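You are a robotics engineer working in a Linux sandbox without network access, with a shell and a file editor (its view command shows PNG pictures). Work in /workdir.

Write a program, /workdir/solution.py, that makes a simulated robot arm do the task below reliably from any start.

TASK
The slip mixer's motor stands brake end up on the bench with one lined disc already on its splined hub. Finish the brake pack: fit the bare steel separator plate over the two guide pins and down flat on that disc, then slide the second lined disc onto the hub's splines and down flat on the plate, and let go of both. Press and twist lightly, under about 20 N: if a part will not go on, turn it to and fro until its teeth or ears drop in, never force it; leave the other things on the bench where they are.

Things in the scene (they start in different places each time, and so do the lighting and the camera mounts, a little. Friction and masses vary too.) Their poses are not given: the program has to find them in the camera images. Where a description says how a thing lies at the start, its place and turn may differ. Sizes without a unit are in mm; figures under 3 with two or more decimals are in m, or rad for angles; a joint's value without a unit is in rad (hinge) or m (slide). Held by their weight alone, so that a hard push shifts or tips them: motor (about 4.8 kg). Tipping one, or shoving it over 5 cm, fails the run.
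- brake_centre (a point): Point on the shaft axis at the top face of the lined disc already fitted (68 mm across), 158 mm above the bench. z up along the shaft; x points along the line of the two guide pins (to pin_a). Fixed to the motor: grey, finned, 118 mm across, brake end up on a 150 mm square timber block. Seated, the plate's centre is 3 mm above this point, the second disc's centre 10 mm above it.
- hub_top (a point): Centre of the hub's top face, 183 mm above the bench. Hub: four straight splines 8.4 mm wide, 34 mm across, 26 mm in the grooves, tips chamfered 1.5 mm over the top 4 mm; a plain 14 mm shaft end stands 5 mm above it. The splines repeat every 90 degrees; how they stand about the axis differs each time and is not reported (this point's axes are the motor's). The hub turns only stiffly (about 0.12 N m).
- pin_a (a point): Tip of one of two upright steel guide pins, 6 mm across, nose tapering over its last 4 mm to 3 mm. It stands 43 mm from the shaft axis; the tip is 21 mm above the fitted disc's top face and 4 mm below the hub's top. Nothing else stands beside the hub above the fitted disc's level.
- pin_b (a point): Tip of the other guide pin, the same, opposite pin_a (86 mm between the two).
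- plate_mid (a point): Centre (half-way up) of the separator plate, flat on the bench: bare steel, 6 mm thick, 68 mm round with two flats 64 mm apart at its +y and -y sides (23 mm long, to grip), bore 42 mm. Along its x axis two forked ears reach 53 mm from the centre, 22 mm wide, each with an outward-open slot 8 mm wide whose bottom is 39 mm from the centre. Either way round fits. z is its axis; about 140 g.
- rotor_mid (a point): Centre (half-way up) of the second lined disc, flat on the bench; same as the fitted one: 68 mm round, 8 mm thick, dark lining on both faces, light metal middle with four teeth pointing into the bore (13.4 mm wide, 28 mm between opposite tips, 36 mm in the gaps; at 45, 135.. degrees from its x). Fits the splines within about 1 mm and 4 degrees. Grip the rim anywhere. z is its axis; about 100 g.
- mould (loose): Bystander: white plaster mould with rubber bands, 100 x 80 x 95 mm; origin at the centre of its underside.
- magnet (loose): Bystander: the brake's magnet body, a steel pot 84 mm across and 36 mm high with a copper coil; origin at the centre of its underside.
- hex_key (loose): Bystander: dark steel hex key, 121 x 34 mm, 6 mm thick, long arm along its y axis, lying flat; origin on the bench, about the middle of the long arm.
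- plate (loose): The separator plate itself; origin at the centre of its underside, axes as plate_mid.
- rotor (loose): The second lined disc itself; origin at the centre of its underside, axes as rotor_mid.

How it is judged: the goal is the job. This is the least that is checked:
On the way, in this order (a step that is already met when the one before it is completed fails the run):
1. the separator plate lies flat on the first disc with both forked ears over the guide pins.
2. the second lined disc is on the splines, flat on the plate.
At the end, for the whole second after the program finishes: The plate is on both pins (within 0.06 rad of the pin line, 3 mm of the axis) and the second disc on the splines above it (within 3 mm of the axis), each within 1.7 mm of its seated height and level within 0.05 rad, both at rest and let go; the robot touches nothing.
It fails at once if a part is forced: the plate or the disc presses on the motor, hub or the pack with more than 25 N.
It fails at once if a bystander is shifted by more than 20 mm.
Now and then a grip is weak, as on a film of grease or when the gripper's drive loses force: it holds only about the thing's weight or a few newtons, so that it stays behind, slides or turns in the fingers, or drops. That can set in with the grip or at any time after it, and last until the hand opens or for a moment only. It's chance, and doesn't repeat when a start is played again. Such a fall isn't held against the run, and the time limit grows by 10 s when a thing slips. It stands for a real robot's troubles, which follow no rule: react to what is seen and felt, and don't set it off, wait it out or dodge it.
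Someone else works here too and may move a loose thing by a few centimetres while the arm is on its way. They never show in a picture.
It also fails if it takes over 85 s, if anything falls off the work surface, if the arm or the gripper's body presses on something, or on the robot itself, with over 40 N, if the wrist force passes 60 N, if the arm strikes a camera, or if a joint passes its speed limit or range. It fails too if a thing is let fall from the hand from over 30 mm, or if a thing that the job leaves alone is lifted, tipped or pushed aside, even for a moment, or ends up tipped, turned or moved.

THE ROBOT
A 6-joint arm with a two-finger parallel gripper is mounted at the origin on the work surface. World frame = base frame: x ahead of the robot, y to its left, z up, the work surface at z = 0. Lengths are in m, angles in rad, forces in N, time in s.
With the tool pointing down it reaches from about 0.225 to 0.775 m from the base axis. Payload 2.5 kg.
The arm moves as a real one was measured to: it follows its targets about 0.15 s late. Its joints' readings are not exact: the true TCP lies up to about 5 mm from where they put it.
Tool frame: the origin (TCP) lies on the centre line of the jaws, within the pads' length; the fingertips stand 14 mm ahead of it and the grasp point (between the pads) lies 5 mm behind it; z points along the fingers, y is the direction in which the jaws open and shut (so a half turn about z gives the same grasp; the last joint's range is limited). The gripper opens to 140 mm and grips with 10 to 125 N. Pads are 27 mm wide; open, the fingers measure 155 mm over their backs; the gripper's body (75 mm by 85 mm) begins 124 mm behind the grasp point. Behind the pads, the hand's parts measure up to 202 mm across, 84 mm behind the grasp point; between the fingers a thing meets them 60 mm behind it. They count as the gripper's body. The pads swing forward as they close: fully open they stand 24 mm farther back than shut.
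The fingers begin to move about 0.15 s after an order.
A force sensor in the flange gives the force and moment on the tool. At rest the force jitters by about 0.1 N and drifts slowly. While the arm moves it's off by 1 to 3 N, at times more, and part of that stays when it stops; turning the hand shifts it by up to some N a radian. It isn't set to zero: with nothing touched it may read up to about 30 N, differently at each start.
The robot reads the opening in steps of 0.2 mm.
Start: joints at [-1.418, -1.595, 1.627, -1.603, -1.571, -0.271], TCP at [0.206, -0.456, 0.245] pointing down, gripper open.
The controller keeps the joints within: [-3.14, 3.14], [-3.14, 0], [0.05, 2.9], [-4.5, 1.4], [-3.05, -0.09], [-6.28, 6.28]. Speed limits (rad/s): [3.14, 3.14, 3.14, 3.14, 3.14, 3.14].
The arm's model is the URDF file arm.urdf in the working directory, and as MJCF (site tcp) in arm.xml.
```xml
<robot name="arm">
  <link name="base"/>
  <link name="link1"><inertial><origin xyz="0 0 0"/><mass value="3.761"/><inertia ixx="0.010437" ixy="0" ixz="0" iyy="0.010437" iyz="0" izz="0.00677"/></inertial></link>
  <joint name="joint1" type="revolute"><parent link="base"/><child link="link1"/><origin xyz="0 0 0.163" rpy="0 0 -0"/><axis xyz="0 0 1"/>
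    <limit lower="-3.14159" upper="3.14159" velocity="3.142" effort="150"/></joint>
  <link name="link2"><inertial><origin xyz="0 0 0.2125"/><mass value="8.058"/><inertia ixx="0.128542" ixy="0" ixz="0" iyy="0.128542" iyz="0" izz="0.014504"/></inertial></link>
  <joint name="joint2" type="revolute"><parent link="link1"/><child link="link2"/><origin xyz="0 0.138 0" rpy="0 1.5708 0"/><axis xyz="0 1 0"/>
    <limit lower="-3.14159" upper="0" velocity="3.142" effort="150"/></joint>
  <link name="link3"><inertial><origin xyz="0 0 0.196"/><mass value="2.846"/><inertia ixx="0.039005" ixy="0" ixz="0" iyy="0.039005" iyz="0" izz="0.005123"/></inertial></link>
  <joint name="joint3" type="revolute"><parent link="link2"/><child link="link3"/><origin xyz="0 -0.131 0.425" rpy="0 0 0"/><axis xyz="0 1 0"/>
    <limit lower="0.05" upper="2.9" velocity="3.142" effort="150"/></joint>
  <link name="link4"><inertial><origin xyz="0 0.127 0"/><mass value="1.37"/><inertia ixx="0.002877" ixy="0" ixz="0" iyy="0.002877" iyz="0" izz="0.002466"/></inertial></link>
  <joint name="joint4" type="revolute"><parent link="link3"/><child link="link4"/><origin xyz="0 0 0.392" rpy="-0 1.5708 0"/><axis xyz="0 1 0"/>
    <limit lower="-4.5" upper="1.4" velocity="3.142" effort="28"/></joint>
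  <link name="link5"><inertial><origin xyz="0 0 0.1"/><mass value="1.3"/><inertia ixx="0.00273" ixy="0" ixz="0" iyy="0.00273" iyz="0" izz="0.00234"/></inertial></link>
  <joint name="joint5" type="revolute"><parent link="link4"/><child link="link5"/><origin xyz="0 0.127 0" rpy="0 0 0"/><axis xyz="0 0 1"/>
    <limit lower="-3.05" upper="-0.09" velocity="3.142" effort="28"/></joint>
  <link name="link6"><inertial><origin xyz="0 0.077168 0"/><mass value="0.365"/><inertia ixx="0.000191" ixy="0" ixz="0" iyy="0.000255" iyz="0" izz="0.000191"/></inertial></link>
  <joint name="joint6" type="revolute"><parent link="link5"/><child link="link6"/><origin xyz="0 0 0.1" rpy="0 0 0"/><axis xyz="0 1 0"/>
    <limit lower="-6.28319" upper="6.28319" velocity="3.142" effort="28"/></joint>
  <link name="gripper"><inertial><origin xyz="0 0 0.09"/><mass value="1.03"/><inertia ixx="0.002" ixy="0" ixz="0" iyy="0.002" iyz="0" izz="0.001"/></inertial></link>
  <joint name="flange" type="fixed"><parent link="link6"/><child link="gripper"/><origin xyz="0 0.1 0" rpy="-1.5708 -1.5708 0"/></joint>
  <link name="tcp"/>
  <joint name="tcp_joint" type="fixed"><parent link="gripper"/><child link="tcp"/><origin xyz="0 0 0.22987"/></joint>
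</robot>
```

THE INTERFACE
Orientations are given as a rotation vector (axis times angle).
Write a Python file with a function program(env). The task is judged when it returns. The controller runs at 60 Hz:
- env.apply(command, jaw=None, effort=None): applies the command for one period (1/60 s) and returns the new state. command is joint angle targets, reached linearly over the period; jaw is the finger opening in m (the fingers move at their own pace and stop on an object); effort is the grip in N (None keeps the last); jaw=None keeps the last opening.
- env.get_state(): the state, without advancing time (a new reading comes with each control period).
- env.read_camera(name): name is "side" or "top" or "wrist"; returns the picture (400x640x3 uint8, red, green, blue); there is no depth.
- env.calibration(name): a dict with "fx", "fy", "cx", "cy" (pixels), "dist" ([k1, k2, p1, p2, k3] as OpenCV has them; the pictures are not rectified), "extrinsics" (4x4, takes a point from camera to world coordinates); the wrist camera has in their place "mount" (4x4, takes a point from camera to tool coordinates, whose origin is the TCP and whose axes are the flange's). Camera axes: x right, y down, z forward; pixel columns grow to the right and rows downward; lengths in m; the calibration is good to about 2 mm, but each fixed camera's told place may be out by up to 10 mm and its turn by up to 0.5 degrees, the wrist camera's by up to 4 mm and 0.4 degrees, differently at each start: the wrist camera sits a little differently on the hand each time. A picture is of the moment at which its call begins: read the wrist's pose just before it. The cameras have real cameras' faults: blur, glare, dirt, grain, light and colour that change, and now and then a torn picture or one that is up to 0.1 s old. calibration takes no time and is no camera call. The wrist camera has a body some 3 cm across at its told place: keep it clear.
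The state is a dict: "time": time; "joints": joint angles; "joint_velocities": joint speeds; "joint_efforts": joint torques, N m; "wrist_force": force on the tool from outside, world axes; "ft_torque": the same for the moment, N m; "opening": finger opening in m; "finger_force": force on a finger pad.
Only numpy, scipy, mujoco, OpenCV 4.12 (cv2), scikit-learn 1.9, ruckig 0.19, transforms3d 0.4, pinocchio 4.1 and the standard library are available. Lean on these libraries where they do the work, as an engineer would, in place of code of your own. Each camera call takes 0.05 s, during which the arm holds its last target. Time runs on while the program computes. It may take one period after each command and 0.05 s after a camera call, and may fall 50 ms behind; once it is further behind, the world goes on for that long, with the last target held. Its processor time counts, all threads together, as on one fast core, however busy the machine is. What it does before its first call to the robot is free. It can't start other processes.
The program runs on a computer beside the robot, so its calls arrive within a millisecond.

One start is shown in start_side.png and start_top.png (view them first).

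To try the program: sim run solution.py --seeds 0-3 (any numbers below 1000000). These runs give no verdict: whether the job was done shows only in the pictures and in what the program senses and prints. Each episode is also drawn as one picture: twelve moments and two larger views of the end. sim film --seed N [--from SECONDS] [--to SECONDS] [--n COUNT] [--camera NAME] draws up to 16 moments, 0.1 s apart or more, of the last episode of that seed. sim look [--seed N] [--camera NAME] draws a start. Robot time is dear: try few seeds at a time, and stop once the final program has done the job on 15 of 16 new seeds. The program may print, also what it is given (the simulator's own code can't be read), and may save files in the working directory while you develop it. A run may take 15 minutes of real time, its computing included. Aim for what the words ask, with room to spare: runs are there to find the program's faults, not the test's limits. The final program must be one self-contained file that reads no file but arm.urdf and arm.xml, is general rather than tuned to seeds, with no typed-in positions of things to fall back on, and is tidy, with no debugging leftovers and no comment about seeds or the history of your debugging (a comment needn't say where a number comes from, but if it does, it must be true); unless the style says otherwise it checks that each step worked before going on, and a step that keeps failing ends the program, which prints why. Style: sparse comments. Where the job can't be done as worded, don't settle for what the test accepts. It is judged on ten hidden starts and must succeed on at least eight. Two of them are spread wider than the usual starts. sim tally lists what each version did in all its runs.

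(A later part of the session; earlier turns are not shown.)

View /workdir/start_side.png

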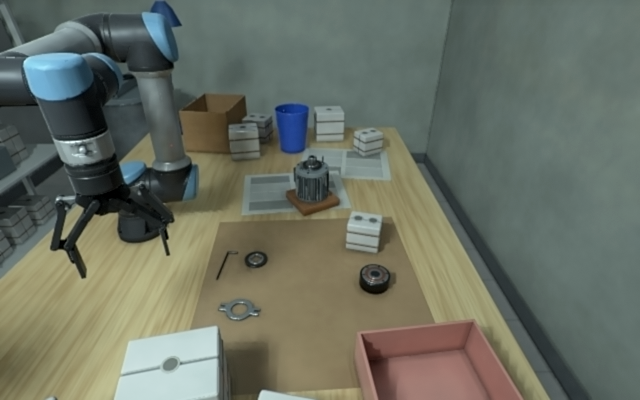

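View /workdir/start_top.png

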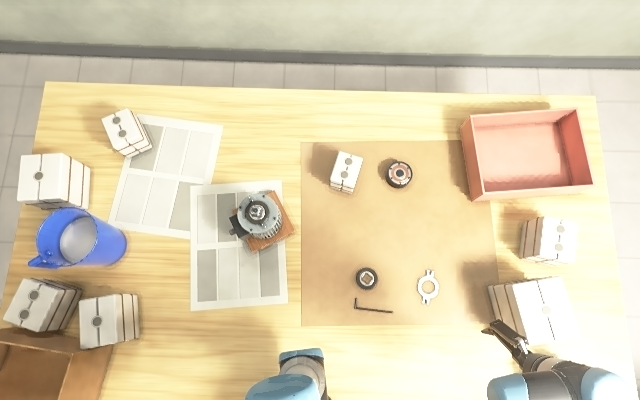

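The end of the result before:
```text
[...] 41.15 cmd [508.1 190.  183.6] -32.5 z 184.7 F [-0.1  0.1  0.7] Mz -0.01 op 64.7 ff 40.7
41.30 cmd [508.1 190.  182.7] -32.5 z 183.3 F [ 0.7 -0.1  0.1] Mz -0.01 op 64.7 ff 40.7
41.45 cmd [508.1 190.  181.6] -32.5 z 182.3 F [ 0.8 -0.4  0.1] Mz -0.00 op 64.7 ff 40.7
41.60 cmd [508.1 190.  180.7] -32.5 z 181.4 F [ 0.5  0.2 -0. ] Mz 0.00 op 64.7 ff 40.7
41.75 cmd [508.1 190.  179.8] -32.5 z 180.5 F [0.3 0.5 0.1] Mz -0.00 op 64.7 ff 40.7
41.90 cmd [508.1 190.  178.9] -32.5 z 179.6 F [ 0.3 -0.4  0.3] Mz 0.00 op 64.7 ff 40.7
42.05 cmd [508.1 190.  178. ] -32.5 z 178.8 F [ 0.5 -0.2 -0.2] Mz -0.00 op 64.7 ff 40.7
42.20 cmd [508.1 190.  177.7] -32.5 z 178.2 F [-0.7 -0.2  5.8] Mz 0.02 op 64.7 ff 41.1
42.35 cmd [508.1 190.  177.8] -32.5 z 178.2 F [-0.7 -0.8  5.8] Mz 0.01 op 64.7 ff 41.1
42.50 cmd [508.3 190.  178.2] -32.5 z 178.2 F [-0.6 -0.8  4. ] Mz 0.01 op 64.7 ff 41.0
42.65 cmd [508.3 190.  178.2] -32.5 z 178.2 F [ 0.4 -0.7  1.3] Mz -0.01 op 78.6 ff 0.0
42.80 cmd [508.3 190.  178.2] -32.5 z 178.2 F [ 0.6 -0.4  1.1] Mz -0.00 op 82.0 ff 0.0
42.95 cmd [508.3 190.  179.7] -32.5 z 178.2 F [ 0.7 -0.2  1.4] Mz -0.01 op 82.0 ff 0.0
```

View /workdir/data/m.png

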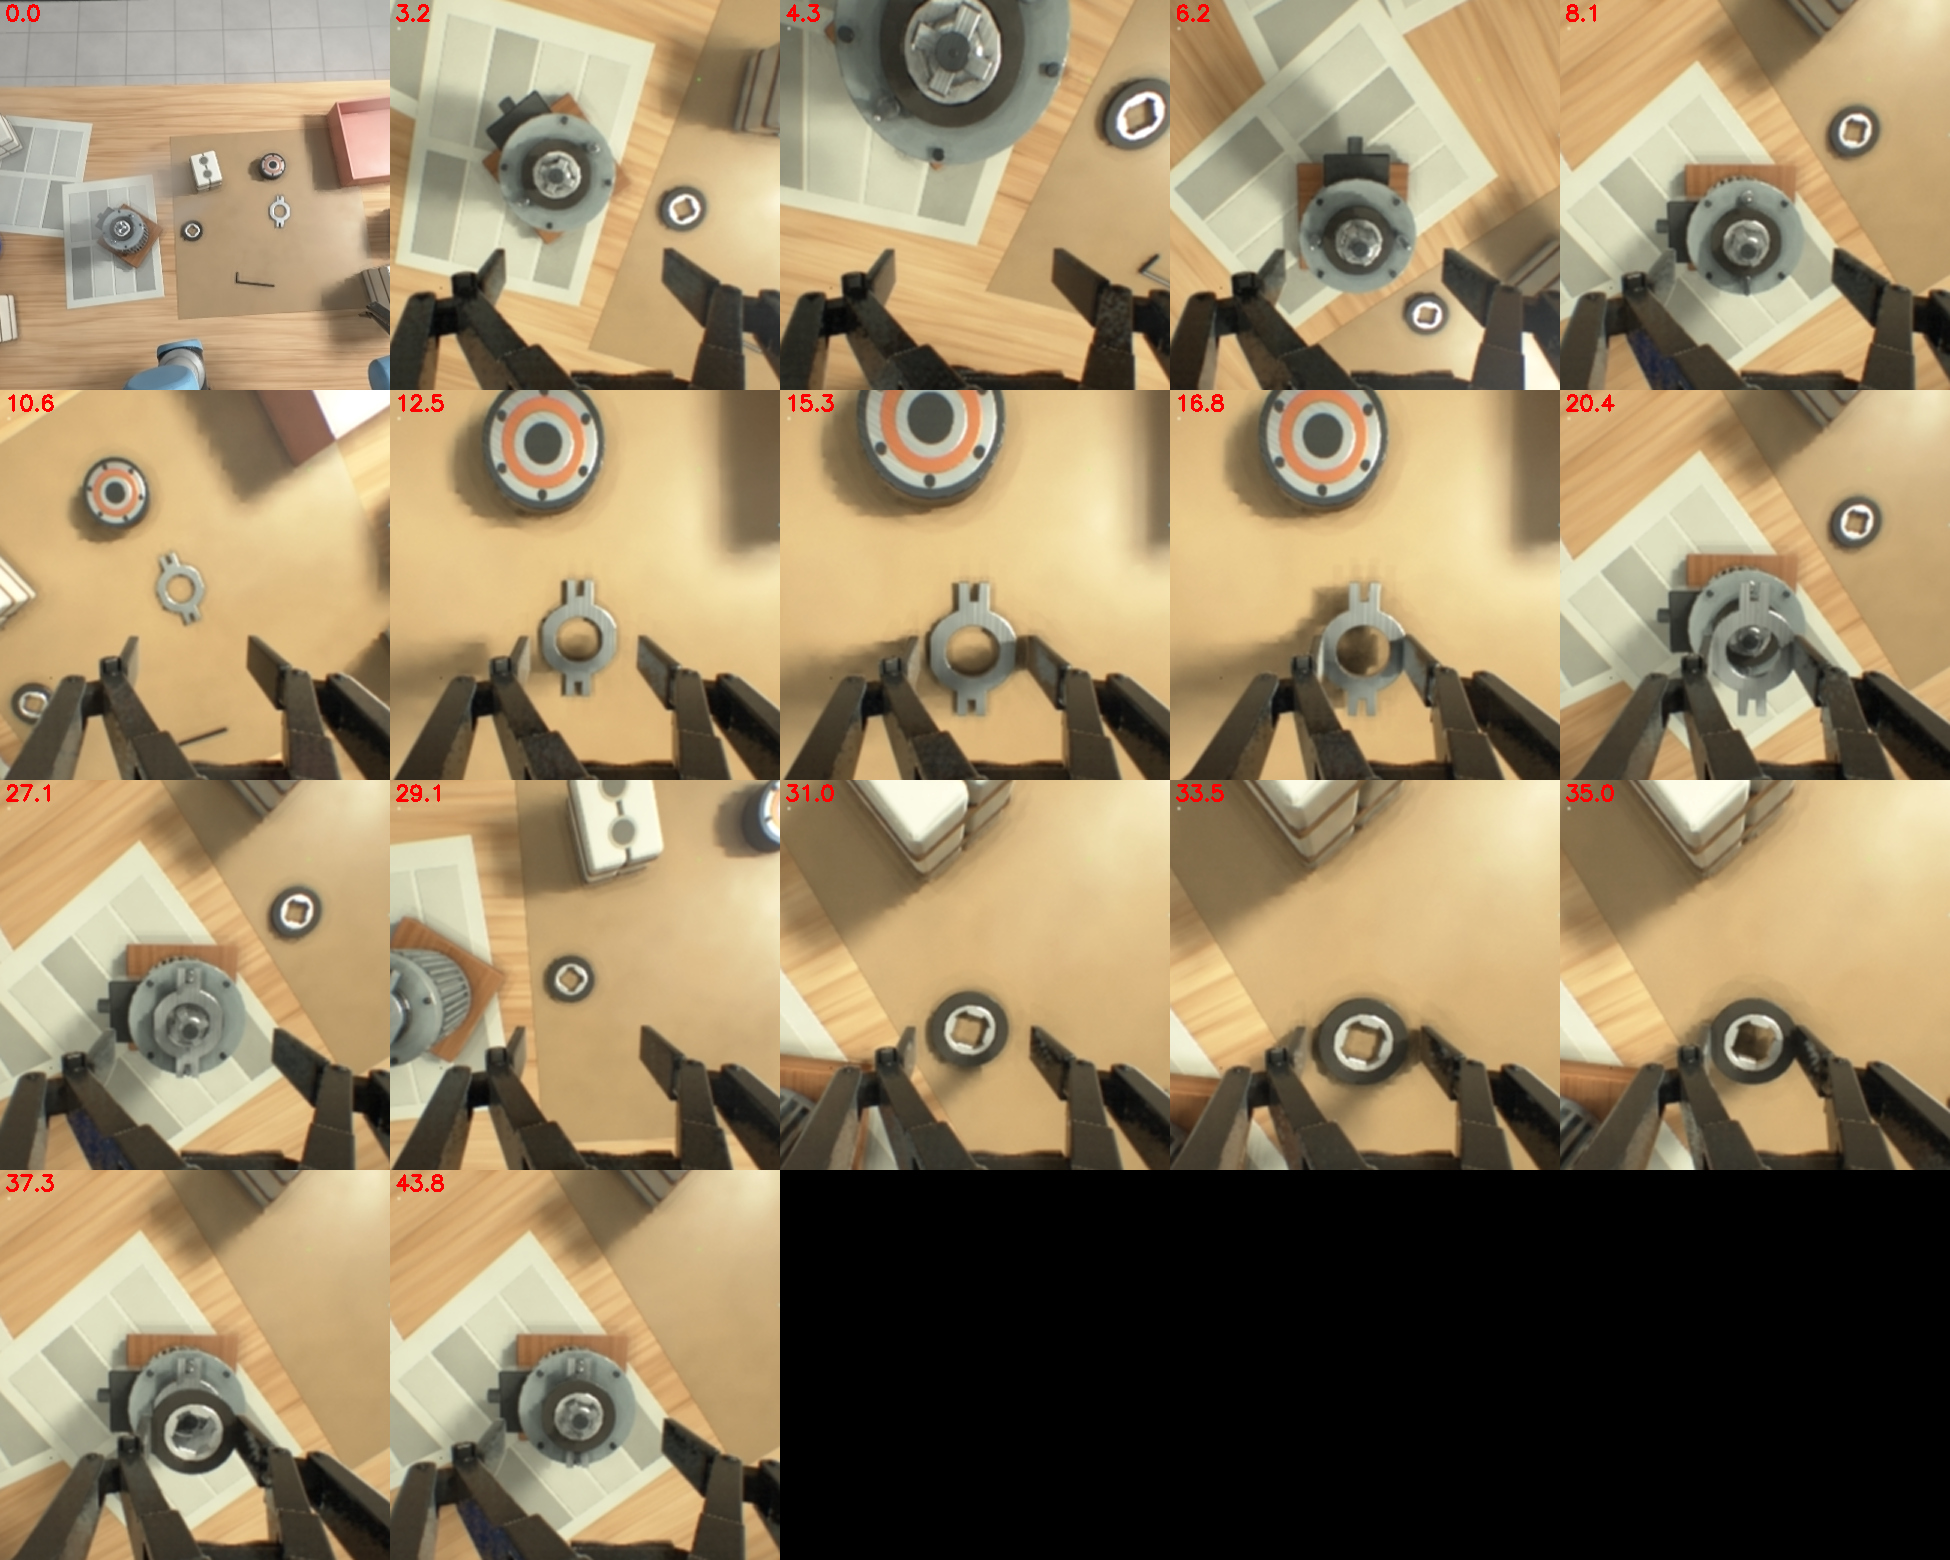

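```bash
cd /workdir; sim run dev/run.py --seeds 8-11
```

```text
seed 8: ran (52.74 s, 1.02 s of it while the program computed)
  peaks (forces smoothed over 0.04 s; joint_speed as a share of its limit): {'wrist_N': 8.74, 'joint_speed': 0.7}; upsets: ['plate was moved 16 mm at 12.2 s']
  printed:
    brake at [0.485  0.2419 0.1591], pins 20.1 deg, splines 52.6 deg
      [8.5-11.4] find  | [ 409.1 -377.4    6. ] y151.9 t0.0
      [11.4-13.2] pick_from_bench None
    plate: it has been moved
      [14.7-15.6] find  | [ 418.2 -364.3    6.1] y152.0 t0.0
      [15.6-20.8] pick_from_bench [-0.1  0.  -6.7] y179.9 t0.0
      [21.3-21.6] see_held 0.864 | [ 0.1 -0.  -6.7] y179.9 t0.0 | [-0.3 -0.2 -8.8] y179.8 t1.9
      [25.5-25.7] see_held 0.705 | [-0.2  0.2 -6.7] y179.3 t0.0 | [-0.6 -0.1 -7.8] y179.3 t1.9
      [25.7-31.3] insert None
      [32.2-32.7] on_brake [485.  241.7 166.5] y20.0 t0.1
    plate seated at 32.7 s
      [32.7-35.2] find  | [ 578.7 -220.4    6.6] y16.1 t0.0
      [35.2-40.0] pick_from_bench [-0.1  0.  -5.5] y32.8 t0.0
      [40.5-40.8] see_held 0.76 | [ 0.2 -0.  -5.5] y33.3 t0.0 | [-0.3 -0.2 -7.3] y33.2 t1.4
      [44.1-44.3] see_held 0.759 | [ 0.2 -0.  -5.5] y33.3 t0.0 | [-0.4 -0.2 -7.3] y33.1 t0.8
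      [44.3-49.5] insert None
      [50.4-50.9] on_brake [484.9 241.8 171.8] y43.0 t1.6
    disc seated at 50.9 s
    rec 42000
seed 9: ran (61.79 s, 1.14 s of it while the program computed)
  peaks (forces smoothed over 0.04 s; joint_speed as a share of its limit): {'wrist_N': 10.08, 'joint_speed': 0.7}; upsets: ['plate was moved 22 mm at 11.2 s']
  printed:
    brake at [0.5903 0.2424 0.1593], pins 19.3 deg, splines 38.3 deg
      [8.7-10.6] find  | [521.4 -17.2   6.4] y173.1 t0.0
      [10.6-12.3] pick_from_bench None
    plate: it has been moved
      [13.8-14.6] find  | [502.1 -28.2   5.8] y173.1 t0.0
      [14.6-19.6] pick_from_bench [-0.1  0.  -7.7] y179.9 t0.0
      [20.0-20.4] see_held 0.785 | [ 0.1 -0.3 -7.7] y180.0 t0.0 | [-0.4 -0.7 -9.9] y179.7 t3.6
      [22.7-23.1] see_held 0.515 | [ 0.  -0.3 -7.7] y-180.0 t0.0 | [ 0.2 -0.5 -7.5] y-180.0 t4.2
      [23.1-28.6] insert None
      [29.5-30.0] on_brake [590.4 242.4 165.7] y19.3 t1.1
    plate seated at 30.0 s
      [30.0-33.2] find  | [ 388.9 -411.9    7.8] y74.1 t0.0
      [33.2-38.7] pick_from_bench [-0.2  0.  -4.7] y-178.3 t0.0
      [39.2-39.5] see_held None
    disc: it fell from the hand
      [41.1-42.5] find  | [ 388.8 -411.7    9. ] y73.3 t0.0
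      [42.5-48.2] pick_from_bench [-0.   0.  -4.9] y-164.7 t0.0
      [48.7-49.0] see_held 0.565 | [ 0.1  0.  -4.9] y-164.3 t0.0 | [-0.7 -0.3 -7.9] y-164.4 t1.8
      [53.3-53.5] see_held 0.765 | [-0.  -0.1 -4.9] y-164.6 t0.0 | [-0.6 -0.4 -6.7] y-165.1 t1.6
      [53.5-58.4] insert None
      [59.3-59.9] on_brake [590.1 242.1 173.3] y45.2 t3.4
    disc seated at 59.9 s
    rec 52338
seed 10: ran (49.41 s, 1.16 s of it while the program computed)
  peaks (forces smoothed over 0.04 s; joint_speed as a share of its limit): {'wrist_N': 12.29, 'joint_speed': 0.7}
  printed:
    brake at [0.6484 0.2326 0.1592], pins -23.8 deg, splines -22.8 deg
      [8.3-11.4] find  | [ 473.6 -385.1    5.3] y53.1 t0.0
      [11.4-16.9] pick_from_bench [ 0.1  0.  -9.2] y-180.0 t0.0
      [17.4-17.7] see_held 0.823 | [ 0.2  0.1 -9.2] y179.9 t0.0 | [  0.2   0.1 -10.7] y179.7 t3.7
      [21.8-22.0] see_held 0.731 | [-0.1 -0.1 -9.2] y179.9 t0.0 | [ 0.9 -0.3 -8.3] y179.7 t3.4
      [22.0-27.6] insert None
      [28.5-29.0] on_brake [648.9 232.2 164.9] y156.4 t2.0
    plate seated at 29.0 s
      [29.0-31.6] find  | [ 412.2 -126.6    7.1] y21.9 t0.0
      [31.6-36.8] pick_from_bench [ 0.   0.  -5.5] y4.0 t0.0
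      [37.3-37.6] see_held 0.768 | [ 0.2 -0.1 -5.5] y4.2 t0.0 | [-0.3 -0.3 -7.1] y4.2 t0.6
      [40.7-41.0] see_held 0.808 | [ 0.3 -0.2 -5.5] y4.0 t0.0 | [-0.2 -0.3 -7.4] y3.7 t1.3
      [41.0-46.1] insert None
      [46.9-47.6] on_brake [648.1 232.8 171.8] y21.9 t2.2
    disc seated at 47.6 s
    rec 94455
seed 11: ran (47.6 s, 1.05 s of it while the program computed)
  peaks (forces smoothed over 0.04 s; joint_speed as a share of its limit): {'wrist_N': 9.72, 'joint_speed': 0.7}
  printed:
    brake at [0.4168 0.2392 0.1587], pins -32.1 deg, splines 26.8 deg
      [7.9-10.4] find  | [ 406.3 -233.6    6.9] y6.1 t0.0
      [10.4-15.6] pick_from_bench [-0.1  0.  -8.4] y-0.0 t0.0
      [16.1-16.4] see_held 0.849 | [ 0.2 -0.3 -8.4] y-0.0 t0.0 | [ -0.3  -0.6 -10. ] y-0.1 t1.4
      [19.7-20.0] see_held 0.712 | [ 0.2 -0.3 -8.4] y-0.1 t0.0 | [ 0.3 -0.4 -8.4] y-0.3 t1.5
      [20.0-25.7] insert None
      [26.6-27.0] on_brake [417.5 239.  166.1] y147.7 t0.7
    plate seated at 27.0 s
      [27.0-29.6] find  | [ 624.4 -202.7    5.3] y76.9 t0.0
      [29.6-34.5] pick_from_bench [ 0.   0.  -6.7] y60.8 t0.0
      [35.0-35.3] see_held 0.789 | [ 0.2 -0.2 -6.7] y60.6 t0.0 | [-0.  -0.3 -7.6] y60.6 t0.6
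      [38.6-38.9] see_held 0.731 | [ 0.4 -0.2 -6.7] y61.4 t0.0 | [ 0.1 -0.3 -7.9] y61.3 t1.3
      [38.9-44.3] insert None
      [45.2-45.7] on_brake [417.  239.1 171.4] y71.7 t2.3
    disc seated at 45.7 s
    rec 71158
seed 8 drawn, picture: /workdir/pics/film_8_8.png
seed 9 drawn, picture: /workdir/pics/film_8_9.png
seed 10 drawn, picture: /workdir/pics/film_8_10.png
seed 11 drawn, picture: /workdir/pics/film_8_11.png
4 run
```

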